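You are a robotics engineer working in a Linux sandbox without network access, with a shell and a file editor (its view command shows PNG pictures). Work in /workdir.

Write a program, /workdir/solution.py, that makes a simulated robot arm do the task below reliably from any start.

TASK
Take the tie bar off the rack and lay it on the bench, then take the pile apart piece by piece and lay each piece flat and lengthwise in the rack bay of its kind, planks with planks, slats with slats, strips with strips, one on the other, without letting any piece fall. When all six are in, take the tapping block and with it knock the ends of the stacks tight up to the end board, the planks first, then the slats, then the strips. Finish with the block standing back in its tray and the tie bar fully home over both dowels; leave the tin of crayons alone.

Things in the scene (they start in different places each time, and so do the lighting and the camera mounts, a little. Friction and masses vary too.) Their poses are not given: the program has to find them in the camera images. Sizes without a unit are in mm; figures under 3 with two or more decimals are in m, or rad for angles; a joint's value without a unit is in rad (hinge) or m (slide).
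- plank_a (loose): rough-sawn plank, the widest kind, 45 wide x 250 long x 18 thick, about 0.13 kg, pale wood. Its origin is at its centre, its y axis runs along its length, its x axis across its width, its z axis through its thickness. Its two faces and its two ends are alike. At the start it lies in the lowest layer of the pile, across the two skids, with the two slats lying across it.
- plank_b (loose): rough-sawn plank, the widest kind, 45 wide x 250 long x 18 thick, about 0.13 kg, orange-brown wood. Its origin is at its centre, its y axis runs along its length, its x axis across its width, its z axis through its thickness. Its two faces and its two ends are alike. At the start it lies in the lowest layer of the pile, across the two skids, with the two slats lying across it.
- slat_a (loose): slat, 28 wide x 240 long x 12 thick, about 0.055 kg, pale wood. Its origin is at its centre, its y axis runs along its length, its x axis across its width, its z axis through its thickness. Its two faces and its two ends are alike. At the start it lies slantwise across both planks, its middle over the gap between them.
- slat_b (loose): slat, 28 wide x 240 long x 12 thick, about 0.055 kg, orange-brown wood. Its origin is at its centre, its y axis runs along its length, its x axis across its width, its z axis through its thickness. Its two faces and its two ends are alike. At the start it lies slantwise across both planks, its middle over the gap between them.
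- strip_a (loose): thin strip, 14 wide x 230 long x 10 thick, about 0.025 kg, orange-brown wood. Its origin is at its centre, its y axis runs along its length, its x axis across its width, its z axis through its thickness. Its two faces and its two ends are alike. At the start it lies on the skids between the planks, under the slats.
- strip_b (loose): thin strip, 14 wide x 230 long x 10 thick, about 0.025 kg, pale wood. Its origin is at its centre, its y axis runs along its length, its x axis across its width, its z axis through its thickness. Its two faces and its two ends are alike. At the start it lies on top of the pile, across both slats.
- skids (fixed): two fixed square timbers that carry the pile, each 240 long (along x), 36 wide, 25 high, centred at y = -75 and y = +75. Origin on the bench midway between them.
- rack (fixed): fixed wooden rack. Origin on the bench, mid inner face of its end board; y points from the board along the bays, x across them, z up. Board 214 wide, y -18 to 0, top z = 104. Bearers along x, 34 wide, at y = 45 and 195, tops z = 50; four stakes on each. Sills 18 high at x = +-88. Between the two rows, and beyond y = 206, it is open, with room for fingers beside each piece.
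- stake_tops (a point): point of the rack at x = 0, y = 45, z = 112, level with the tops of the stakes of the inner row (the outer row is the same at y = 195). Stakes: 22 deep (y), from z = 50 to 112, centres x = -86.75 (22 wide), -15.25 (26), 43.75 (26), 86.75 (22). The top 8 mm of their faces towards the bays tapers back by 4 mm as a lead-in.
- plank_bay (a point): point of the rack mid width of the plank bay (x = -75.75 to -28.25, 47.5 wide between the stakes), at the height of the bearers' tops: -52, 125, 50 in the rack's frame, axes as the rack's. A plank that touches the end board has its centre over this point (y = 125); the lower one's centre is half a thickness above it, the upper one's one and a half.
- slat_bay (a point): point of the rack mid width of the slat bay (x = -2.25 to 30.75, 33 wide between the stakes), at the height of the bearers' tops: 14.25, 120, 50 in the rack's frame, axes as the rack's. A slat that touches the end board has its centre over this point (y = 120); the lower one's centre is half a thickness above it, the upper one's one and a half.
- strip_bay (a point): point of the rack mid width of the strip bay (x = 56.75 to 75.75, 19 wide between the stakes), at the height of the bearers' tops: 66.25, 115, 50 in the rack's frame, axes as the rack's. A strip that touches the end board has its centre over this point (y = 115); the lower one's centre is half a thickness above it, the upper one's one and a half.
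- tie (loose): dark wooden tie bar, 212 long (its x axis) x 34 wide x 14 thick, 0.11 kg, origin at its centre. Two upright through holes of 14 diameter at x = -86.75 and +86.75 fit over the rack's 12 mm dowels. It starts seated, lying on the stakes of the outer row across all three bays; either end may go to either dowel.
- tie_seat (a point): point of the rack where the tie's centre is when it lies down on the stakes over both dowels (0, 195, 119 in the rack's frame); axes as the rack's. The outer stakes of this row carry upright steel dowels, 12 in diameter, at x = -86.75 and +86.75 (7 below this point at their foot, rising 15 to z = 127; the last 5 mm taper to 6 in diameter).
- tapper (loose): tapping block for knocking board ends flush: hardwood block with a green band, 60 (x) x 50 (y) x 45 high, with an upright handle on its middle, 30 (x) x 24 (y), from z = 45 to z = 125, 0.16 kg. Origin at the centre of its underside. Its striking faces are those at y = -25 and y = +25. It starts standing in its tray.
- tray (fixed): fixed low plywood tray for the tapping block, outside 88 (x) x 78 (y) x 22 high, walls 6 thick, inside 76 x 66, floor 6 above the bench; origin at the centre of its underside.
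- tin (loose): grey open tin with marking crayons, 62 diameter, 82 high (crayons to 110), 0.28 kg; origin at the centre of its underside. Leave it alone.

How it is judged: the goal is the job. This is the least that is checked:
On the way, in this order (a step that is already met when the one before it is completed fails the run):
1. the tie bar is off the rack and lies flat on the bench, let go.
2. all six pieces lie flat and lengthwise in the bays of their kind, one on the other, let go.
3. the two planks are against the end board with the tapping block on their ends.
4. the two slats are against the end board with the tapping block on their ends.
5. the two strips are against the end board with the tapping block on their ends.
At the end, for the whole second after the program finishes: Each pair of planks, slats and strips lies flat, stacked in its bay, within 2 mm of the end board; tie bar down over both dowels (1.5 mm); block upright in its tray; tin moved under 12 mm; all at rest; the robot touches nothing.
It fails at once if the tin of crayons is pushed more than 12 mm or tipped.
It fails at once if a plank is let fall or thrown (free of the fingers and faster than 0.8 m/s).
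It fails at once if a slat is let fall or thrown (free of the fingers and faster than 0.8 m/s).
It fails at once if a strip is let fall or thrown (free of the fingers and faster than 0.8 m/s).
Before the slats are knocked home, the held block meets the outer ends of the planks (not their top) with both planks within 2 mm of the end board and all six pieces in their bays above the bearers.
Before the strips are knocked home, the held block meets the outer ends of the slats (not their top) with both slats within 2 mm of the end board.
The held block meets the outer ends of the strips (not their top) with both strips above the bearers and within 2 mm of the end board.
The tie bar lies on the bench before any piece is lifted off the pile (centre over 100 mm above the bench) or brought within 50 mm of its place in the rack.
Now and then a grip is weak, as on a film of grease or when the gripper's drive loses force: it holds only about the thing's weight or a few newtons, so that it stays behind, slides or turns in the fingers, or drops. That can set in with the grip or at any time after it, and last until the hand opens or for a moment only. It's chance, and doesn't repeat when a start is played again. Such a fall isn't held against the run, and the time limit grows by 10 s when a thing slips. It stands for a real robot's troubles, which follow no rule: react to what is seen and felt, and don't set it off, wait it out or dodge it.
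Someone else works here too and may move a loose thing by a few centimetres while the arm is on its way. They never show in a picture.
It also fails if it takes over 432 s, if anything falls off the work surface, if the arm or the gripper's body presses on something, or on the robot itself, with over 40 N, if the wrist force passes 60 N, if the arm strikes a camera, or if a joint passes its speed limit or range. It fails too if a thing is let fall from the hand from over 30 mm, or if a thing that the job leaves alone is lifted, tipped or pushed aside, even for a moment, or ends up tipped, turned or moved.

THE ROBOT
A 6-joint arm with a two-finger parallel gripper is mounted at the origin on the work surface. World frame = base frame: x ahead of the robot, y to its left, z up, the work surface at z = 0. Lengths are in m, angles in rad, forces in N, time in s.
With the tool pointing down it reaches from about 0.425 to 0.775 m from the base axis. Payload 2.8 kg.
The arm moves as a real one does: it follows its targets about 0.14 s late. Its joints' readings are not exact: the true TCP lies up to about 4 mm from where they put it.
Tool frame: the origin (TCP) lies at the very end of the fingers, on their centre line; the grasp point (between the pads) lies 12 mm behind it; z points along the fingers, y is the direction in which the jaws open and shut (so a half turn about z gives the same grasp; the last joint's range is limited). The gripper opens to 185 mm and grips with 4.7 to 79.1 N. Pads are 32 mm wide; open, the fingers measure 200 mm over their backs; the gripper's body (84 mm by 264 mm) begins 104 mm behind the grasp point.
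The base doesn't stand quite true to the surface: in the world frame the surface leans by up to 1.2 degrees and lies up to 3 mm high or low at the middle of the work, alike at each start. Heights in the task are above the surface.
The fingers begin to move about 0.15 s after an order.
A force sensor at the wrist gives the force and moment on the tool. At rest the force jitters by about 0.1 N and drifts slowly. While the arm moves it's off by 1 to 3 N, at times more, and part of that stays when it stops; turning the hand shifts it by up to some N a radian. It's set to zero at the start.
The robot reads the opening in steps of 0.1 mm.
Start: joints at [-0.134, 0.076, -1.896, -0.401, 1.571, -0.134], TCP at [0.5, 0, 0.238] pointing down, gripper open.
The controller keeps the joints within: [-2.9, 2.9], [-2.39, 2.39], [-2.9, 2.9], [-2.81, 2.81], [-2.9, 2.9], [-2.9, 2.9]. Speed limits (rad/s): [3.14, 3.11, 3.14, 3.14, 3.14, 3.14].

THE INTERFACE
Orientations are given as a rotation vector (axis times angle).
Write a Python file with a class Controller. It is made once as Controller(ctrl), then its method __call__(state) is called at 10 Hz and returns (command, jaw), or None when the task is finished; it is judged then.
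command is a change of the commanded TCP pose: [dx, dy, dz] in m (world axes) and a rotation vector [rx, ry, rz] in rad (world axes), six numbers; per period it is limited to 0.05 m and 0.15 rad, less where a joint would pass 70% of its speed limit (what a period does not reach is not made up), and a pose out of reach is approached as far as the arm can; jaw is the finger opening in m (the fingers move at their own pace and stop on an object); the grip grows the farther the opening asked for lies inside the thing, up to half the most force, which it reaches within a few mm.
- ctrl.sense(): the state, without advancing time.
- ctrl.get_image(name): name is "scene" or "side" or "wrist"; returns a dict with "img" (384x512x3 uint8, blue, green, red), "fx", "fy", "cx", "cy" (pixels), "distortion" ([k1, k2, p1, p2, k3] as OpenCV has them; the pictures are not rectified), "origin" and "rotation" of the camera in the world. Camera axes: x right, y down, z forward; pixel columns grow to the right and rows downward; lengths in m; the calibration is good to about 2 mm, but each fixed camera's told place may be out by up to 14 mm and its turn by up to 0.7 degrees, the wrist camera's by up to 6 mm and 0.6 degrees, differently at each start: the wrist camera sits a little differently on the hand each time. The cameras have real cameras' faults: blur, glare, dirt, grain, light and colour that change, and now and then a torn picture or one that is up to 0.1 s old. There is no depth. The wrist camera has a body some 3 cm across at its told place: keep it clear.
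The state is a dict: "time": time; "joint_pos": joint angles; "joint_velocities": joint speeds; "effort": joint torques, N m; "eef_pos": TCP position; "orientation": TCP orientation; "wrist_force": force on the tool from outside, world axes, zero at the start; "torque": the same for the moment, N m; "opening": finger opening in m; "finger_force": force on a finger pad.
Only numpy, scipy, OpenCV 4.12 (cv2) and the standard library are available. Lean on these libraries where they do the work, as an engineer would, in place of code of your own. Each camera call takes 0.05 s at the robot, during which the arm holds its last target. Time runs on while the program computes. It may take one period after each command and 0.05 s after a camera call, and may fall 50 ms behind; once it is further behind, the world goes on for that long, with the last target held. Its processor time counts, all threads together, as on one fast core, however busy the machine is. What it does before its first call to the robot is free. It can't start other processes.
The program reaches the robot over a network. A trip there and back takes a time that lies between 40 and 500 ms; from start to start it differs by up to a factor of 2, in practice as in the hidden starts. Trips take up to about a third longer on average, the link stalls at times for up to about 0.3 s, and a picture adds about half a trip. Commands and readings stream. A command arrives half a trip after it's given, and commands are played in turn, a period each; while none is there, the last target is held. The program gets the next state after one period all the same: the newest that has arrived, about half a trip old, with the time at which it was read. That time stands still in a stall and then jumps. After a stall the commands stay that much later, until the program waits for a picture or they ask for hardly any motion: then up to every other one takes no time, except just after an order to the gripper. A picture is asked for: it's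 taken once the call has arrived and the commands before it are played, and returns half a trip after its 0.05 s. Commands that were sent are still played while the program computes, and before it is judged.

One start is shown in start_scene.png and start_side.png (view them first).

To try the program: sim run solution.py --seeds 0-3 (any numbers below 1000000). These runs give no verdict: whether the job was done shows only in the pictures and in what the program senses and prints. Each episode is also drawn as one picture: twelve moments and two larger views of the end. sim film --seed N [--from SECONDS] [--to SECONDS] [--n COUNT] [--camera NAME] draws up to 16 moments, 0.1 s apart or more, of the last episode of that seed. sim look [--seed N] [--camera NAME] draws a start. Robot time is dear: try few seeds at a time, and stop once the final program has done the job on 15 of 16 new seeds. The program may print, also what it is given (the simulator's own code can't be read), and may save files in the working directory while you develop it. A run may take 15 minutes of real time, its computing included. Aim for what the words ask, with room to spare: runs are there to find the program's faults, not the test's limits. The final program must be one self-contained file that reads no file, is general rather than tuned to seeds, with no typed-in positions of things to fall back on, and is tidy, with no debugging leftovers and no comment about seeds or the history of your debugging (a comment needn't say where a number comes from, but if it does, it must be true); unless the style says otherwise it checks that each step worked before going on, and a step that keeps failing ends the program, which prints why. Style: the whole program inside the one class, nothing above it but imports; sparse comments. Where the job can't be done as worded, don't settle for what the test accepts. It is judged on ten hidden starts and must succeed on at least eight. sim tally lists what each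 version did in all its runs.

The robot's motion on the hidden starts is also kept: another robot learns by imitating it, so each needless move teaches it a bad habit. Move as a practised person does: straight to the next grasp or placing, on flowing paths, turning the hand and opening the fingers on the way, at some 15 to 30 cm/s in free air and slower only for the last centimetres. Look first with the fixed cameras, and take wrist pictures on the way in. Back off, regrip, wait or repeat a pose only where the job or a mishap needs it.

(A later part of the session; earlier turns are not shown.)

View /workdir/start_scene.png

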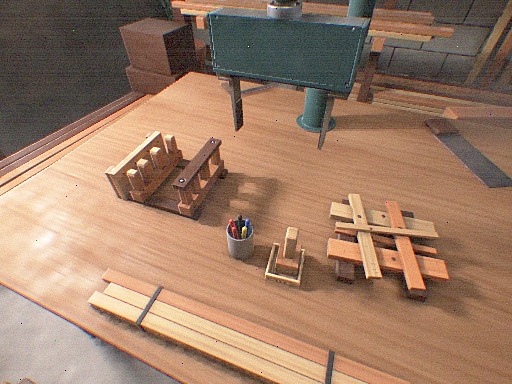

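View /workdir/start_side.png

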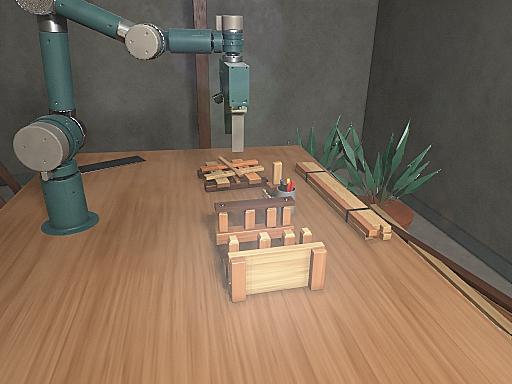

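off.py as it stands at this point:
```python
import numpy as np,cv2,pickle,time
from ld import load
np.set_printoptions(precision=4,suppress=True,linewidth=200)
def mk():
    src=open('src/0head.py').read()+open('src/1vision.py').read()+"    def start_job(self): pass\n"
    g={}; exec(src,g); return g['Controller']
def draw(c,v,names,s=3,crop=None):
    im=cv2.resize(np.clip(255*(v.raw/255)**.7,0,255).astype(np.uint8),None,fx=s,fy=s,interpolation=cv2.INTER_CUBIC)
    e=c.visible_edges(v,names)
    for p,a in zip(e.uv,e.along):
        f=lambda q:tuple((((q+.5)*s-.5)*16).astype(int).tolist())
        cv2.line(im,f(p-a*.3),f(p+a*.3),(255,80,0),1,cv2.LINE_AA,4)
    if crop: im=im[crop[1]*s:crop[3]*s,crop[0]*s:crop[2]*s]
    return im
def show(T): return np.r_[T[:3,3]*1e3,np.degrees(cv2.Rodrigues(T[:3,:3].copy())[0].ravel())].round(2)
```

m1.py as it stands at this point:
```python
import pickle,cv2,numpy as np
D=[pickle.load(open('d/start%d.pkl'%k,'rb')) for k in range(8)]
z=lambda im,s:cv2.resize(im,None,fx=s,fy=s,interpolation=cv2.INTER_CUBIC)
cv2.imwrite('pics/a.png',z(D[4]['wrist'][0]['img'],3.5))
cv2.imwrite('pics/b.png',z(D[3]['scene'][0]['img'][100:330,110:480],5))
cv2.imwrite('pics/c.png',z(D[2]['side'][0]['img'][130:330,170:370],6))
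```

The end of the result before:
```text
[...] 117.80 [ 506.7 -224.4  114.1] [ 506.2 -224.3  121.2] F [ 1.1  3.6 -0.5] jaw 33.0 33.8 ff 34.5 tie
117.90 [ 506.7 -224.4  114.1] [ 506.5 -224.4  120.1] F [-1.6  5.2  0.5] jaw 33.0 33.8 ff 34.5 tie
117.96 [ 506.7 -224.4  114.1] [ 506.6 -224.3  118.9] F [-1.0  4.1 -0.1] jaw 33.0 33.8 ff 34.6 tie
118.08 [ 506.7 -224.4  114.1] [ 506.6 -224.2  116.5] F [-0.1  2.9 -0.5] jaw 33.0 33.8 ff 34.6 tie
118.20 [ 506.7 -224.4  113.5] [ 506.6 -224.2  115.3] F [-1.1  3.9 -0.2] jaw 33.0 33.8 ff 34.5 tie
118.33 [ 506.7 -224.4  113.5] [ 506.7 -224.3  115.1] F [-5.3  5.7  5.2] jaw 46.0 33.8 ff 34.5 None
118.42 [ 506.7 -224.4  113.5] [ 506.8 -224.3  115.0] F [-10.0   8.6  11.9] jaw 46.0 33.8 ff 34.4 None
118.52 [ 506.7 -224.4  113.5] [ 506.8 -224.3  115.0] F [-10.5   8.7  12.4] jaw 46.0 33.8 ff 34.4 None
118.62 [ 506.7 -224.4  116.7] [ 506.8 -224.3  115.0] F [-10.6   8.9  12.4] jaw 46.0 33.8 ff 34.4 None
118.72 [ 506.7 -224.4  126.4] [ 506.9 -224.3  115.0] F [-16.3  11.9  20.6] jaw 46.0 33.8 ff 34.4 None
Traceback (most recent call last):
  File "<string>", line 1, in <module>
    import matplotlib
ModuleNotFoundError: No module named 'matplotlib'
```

```bash
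cd /workdir; cat > ov.py <<'E'
import sys
from off import *
def full():
    g={}; exec(open('solution.py').read(),g); return g['Controller']
def replay(f):
    seq=[]
    with open(f,'rb') as h:
        while True:
            try: k,v=pickle.load(h)
            except EOFError: break
            if k=='pic': seq.append(v)
            if k=='post':
                for p in seq: p.setdefault('post',v)
    return seq
def setup(C,p,post=True):
    c=C(None); c.mount=p['mount']; c.held=p['held']; c.last_look=p['last']; c.stacks=p['stacks']; c.restore(p['snap']); c.state=p['state']
    v=c.make_view(p['camera'],p['picture'],p['state'])
    if post and 'post' in p: c.restore(p['post']['snap'])
    return c,v
if __name__=='__main__':
    C=full(); S=replay(sys.argv[1]); ims=[]
    if len(sys.argv)==2: print([(i,p['camera'][:2],round(p['state']['time'],1),p['held']) for i,p in enumerate(S)]); exit()
    for i in map(int,sys.argv[2:]):
        c,v=setup(C,S[i]); im=draw(c,v,c.bodies(),2,(0,0,512,290) if v.camera=='wrist' else (0,60,512,350)); cv2.putText(im,'%d %.1f'%(i,S[i]['state']['time']),(5,20),0,.7,(255,255,255),2); ims.append(im)
    if len(ims)%2: ims.append(0*ims[0])
    cv2.imwrite('pics/a.png',np.vstack([np.hstack(ims[i:i+2]) for i in range(0,len(ims),2)]))
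E
python3 ov.py d/run_9837_1720.pkl;python3 ov.py d/run_9837_1720.pkl 12 13 16 17 18 19
```

View /workdir/pics/a.png

```text
[(0, 'wr', 0.4, None), (1, 'sc', 0.8, None), (2, 'wr', 4.6, None), (3, 'wr', 10.6, 'tie'), (4, 'wr', 15.9, None), (5, 'wr', 21.4, 'strip 1'), (6, 'wr', 27.7, None), (7, 'wr', 33.0, 'slat 1'), (8, 'wr', 39.6, None), (9, 'wr', 45.3, 'slat 2'), (10, 'wr', 51.7, None), (11, 'wr', 57.4, 'plank 1'), (12, 'wr', 63.9, None), (13, 'wr', 69.5, 'plank 2'), (14, 'wr', 76.2, None), (15, 'wr', 81.7, 'strip 2'), (16, 'wr', 87.3, None), (17, 'wr', 92.2, 'block'), (18, 'wr', 105.4, 'block'), (19, 'wr', 111.2, None), (20, 'wr', 116.7, 'tie'), (21, 'wr', 120.2, None)]
```

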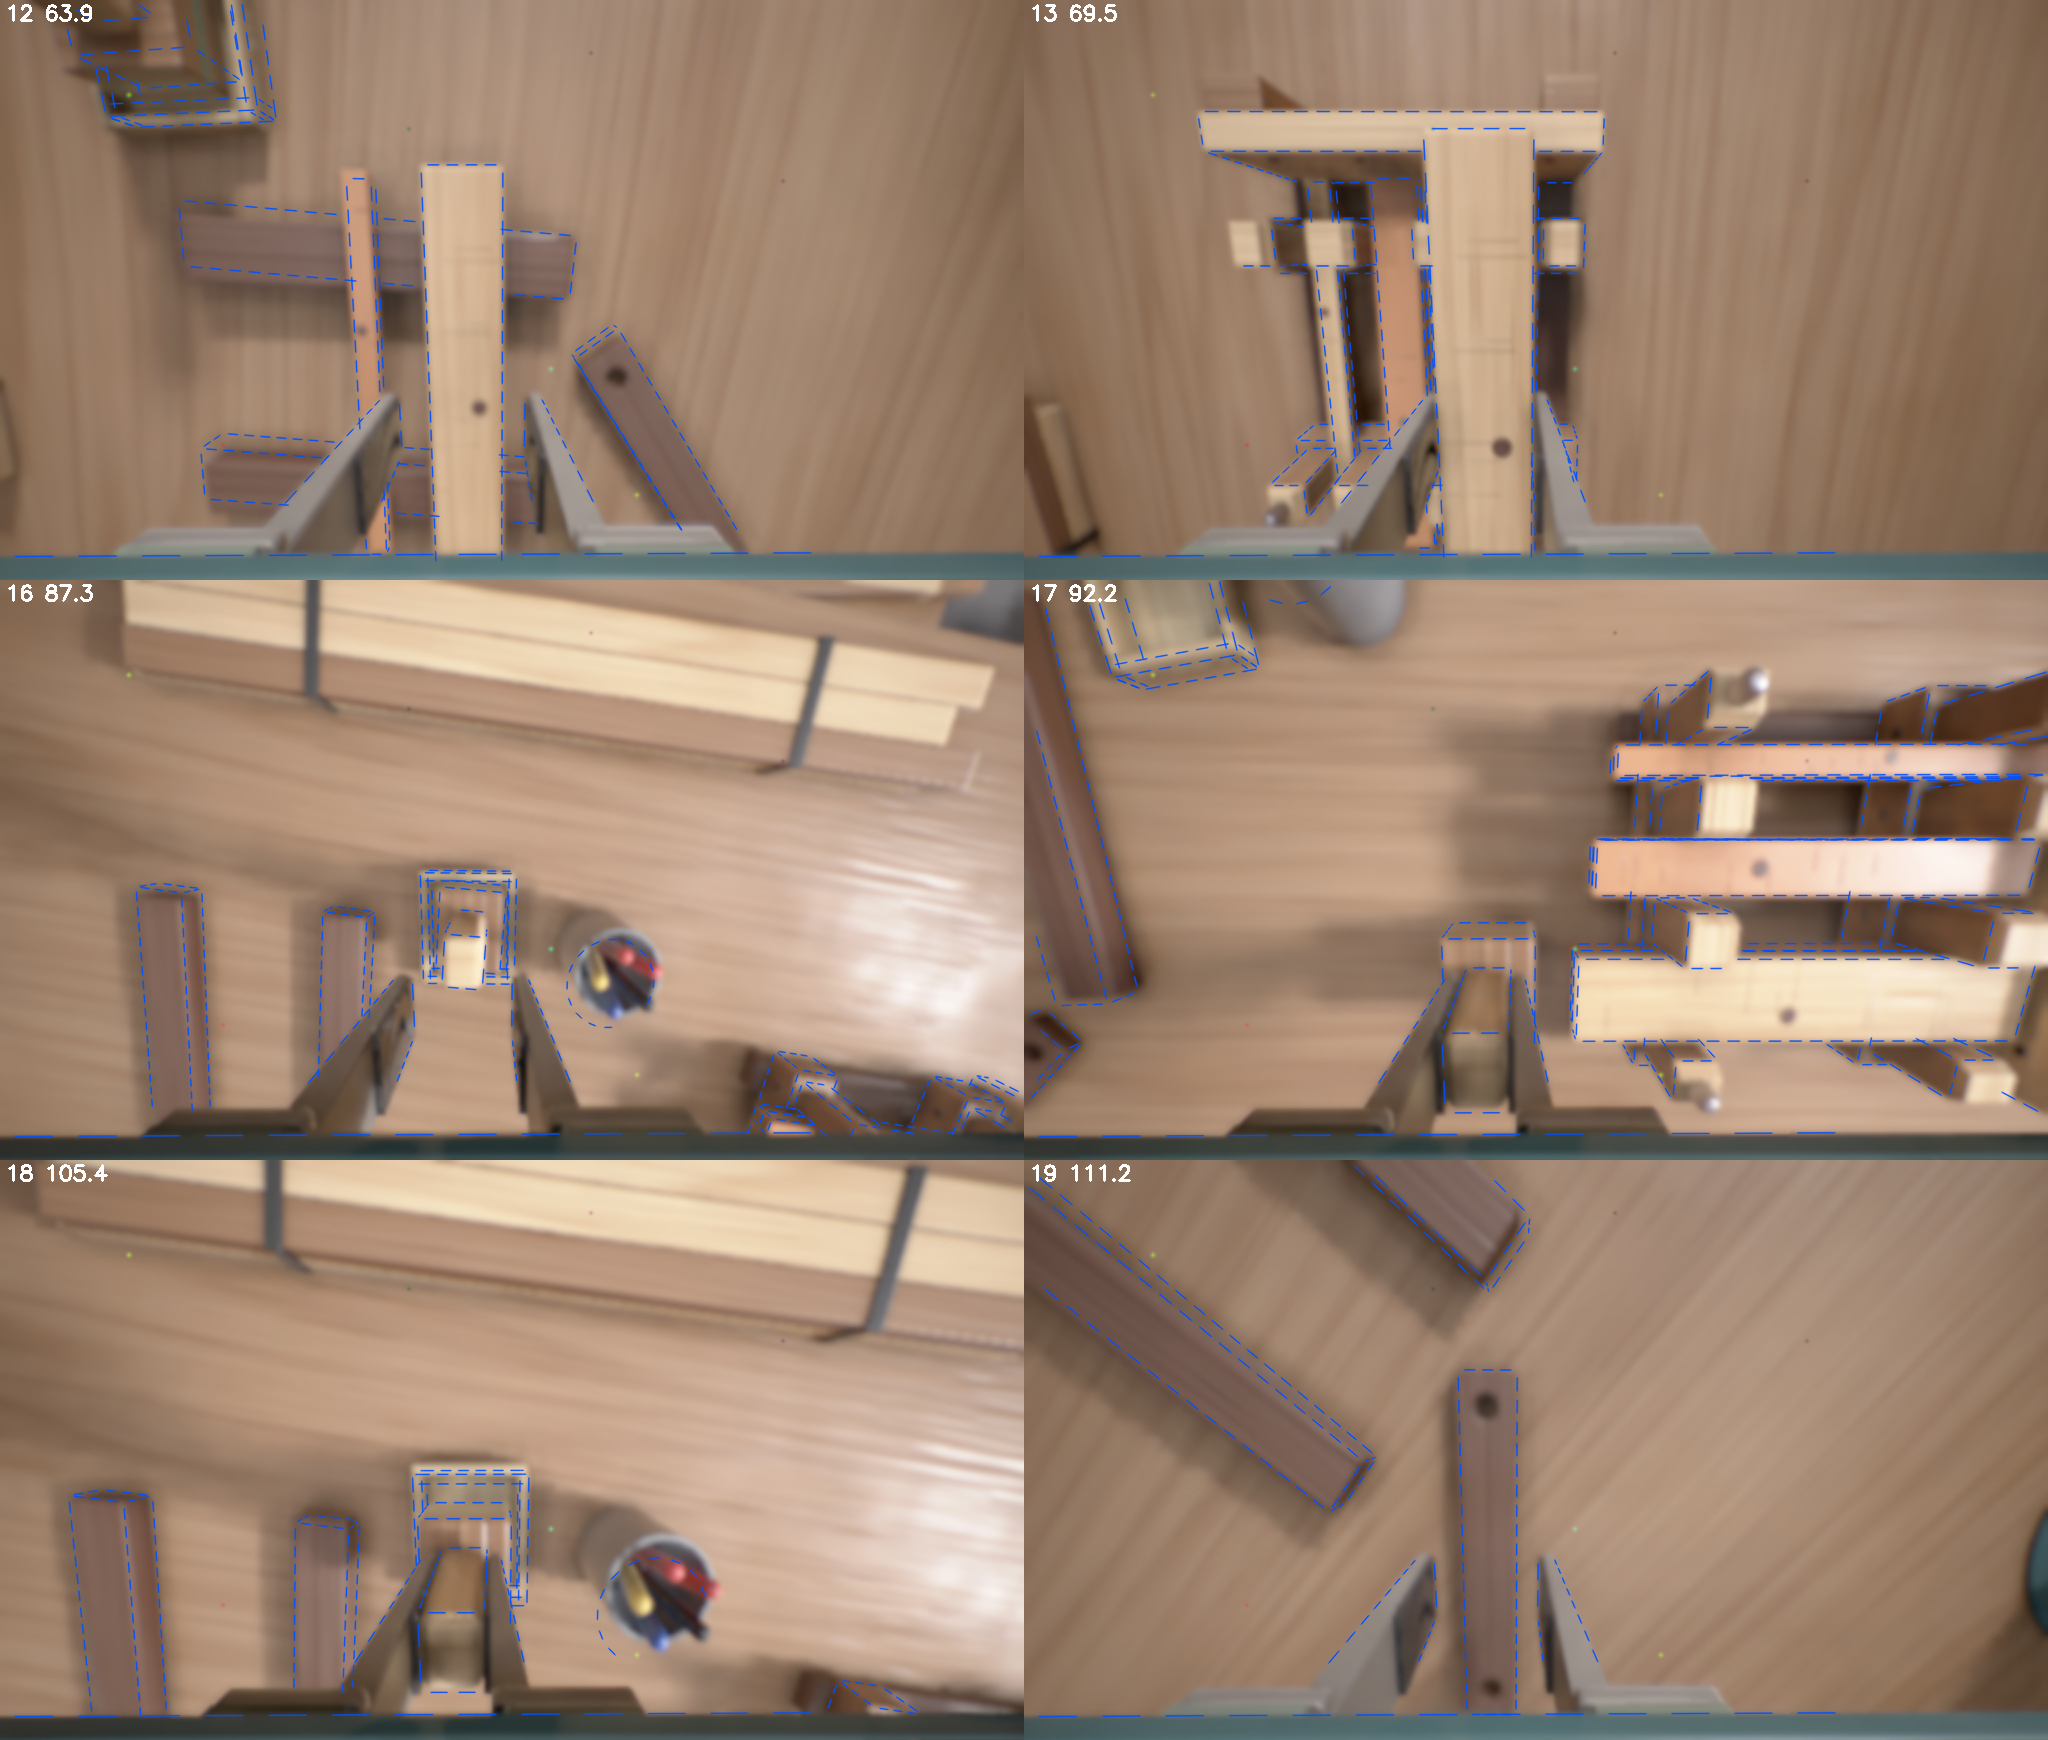

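```bash
cd /workdir; cat > t3.py <<'E'
from off import *
import glob
pairs=[]
for k in range(8):
    d=pickle.load(open('d/start%d.pkl'%k,'rb'))
    for n in ('scene','side','wrist'): pairs.append((k,n,d[n][0]['img'],d[n][1]['img']))
for k,n,a,b in pairs:
    a=cv2.GaussianBlur(a.mean(2),(0,0),1); b=cv2.GaussianBlur(b.mean(2),(0,0),1)
    sh=[cv2.phaseCorrelate(a[i:i+48],b[i:i+48],cv2.createHanningWindow((512,48),cv2.CV_64F))[0][0] for i in range(0,288,48)]
    print(k,n,np.round(sh,1),round(a.mean()/b.mean(),2))
E
python3 t3.py
```

```text
0 scene [-0.1  0.1  0.1  0.   0.1  0. ] 1.01
0 side [-0. -0. -0. -0. -0. -0.] 1.0
0 wrist [ 0.   0.   0.  -0.   0.  -0.1] 1.0
1 scene [-0.  0. -0. -0. -0. -0.] 1.01
1 side [-0. -0.  0. -0. -0.  0.] 1.0
1 wrist [ 0.  0. -0. -0.  0.  0.] 1.0
2 scene [-0. -0.  0.  0.  0. -0.] 1.0
2 side [ 0.  0.  0.  0.  0. -0.] 1.03
2 wrist [-0. -0.  0. -0.  0. -0.] 1.0
3 scene [ 0.  0. -0. -0. -0.  0.] 1.0
3 side [-0.1 -0.   0.  -0.  -0.   0. ] 1.04
3 wrist [-0.  0.  0.  0. -0.  0.] 1.0
4 scene [ 0.  0. -0.  0.  0.  0.] 0.99
4 side [-0.   0.  -0.1  0.   0.   0. ] 1.01
4 wrist [ 0.  0. -0.  0.  0.  0.] 1.0
5 scene [ 0. -0. -0.  0. -0. -0.] 1.01
5 side [ 0.  0. -0.  0. -0. -0.] 1.03
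5 wrist [ 0.1  0.  -0.   0.  -0.   0.1] 1.0
6 scene [ 0.  0. -0. -0. -0.  0.] 1.0
6 side [ 0. -0.  0. -0. -0. -0.] 0.99
6 wrist [-0.  0. -0.  0. -0.  0.] 1.0
7 scene [ 0.  0. -0.  0. -0. -0.] 1.01
7 side [ 0.   0.1 -0.   0.  -0.  -0. ] 0.97
7 wrist [ 0. -0.  0.  0.  0.  0.] 1.0
```

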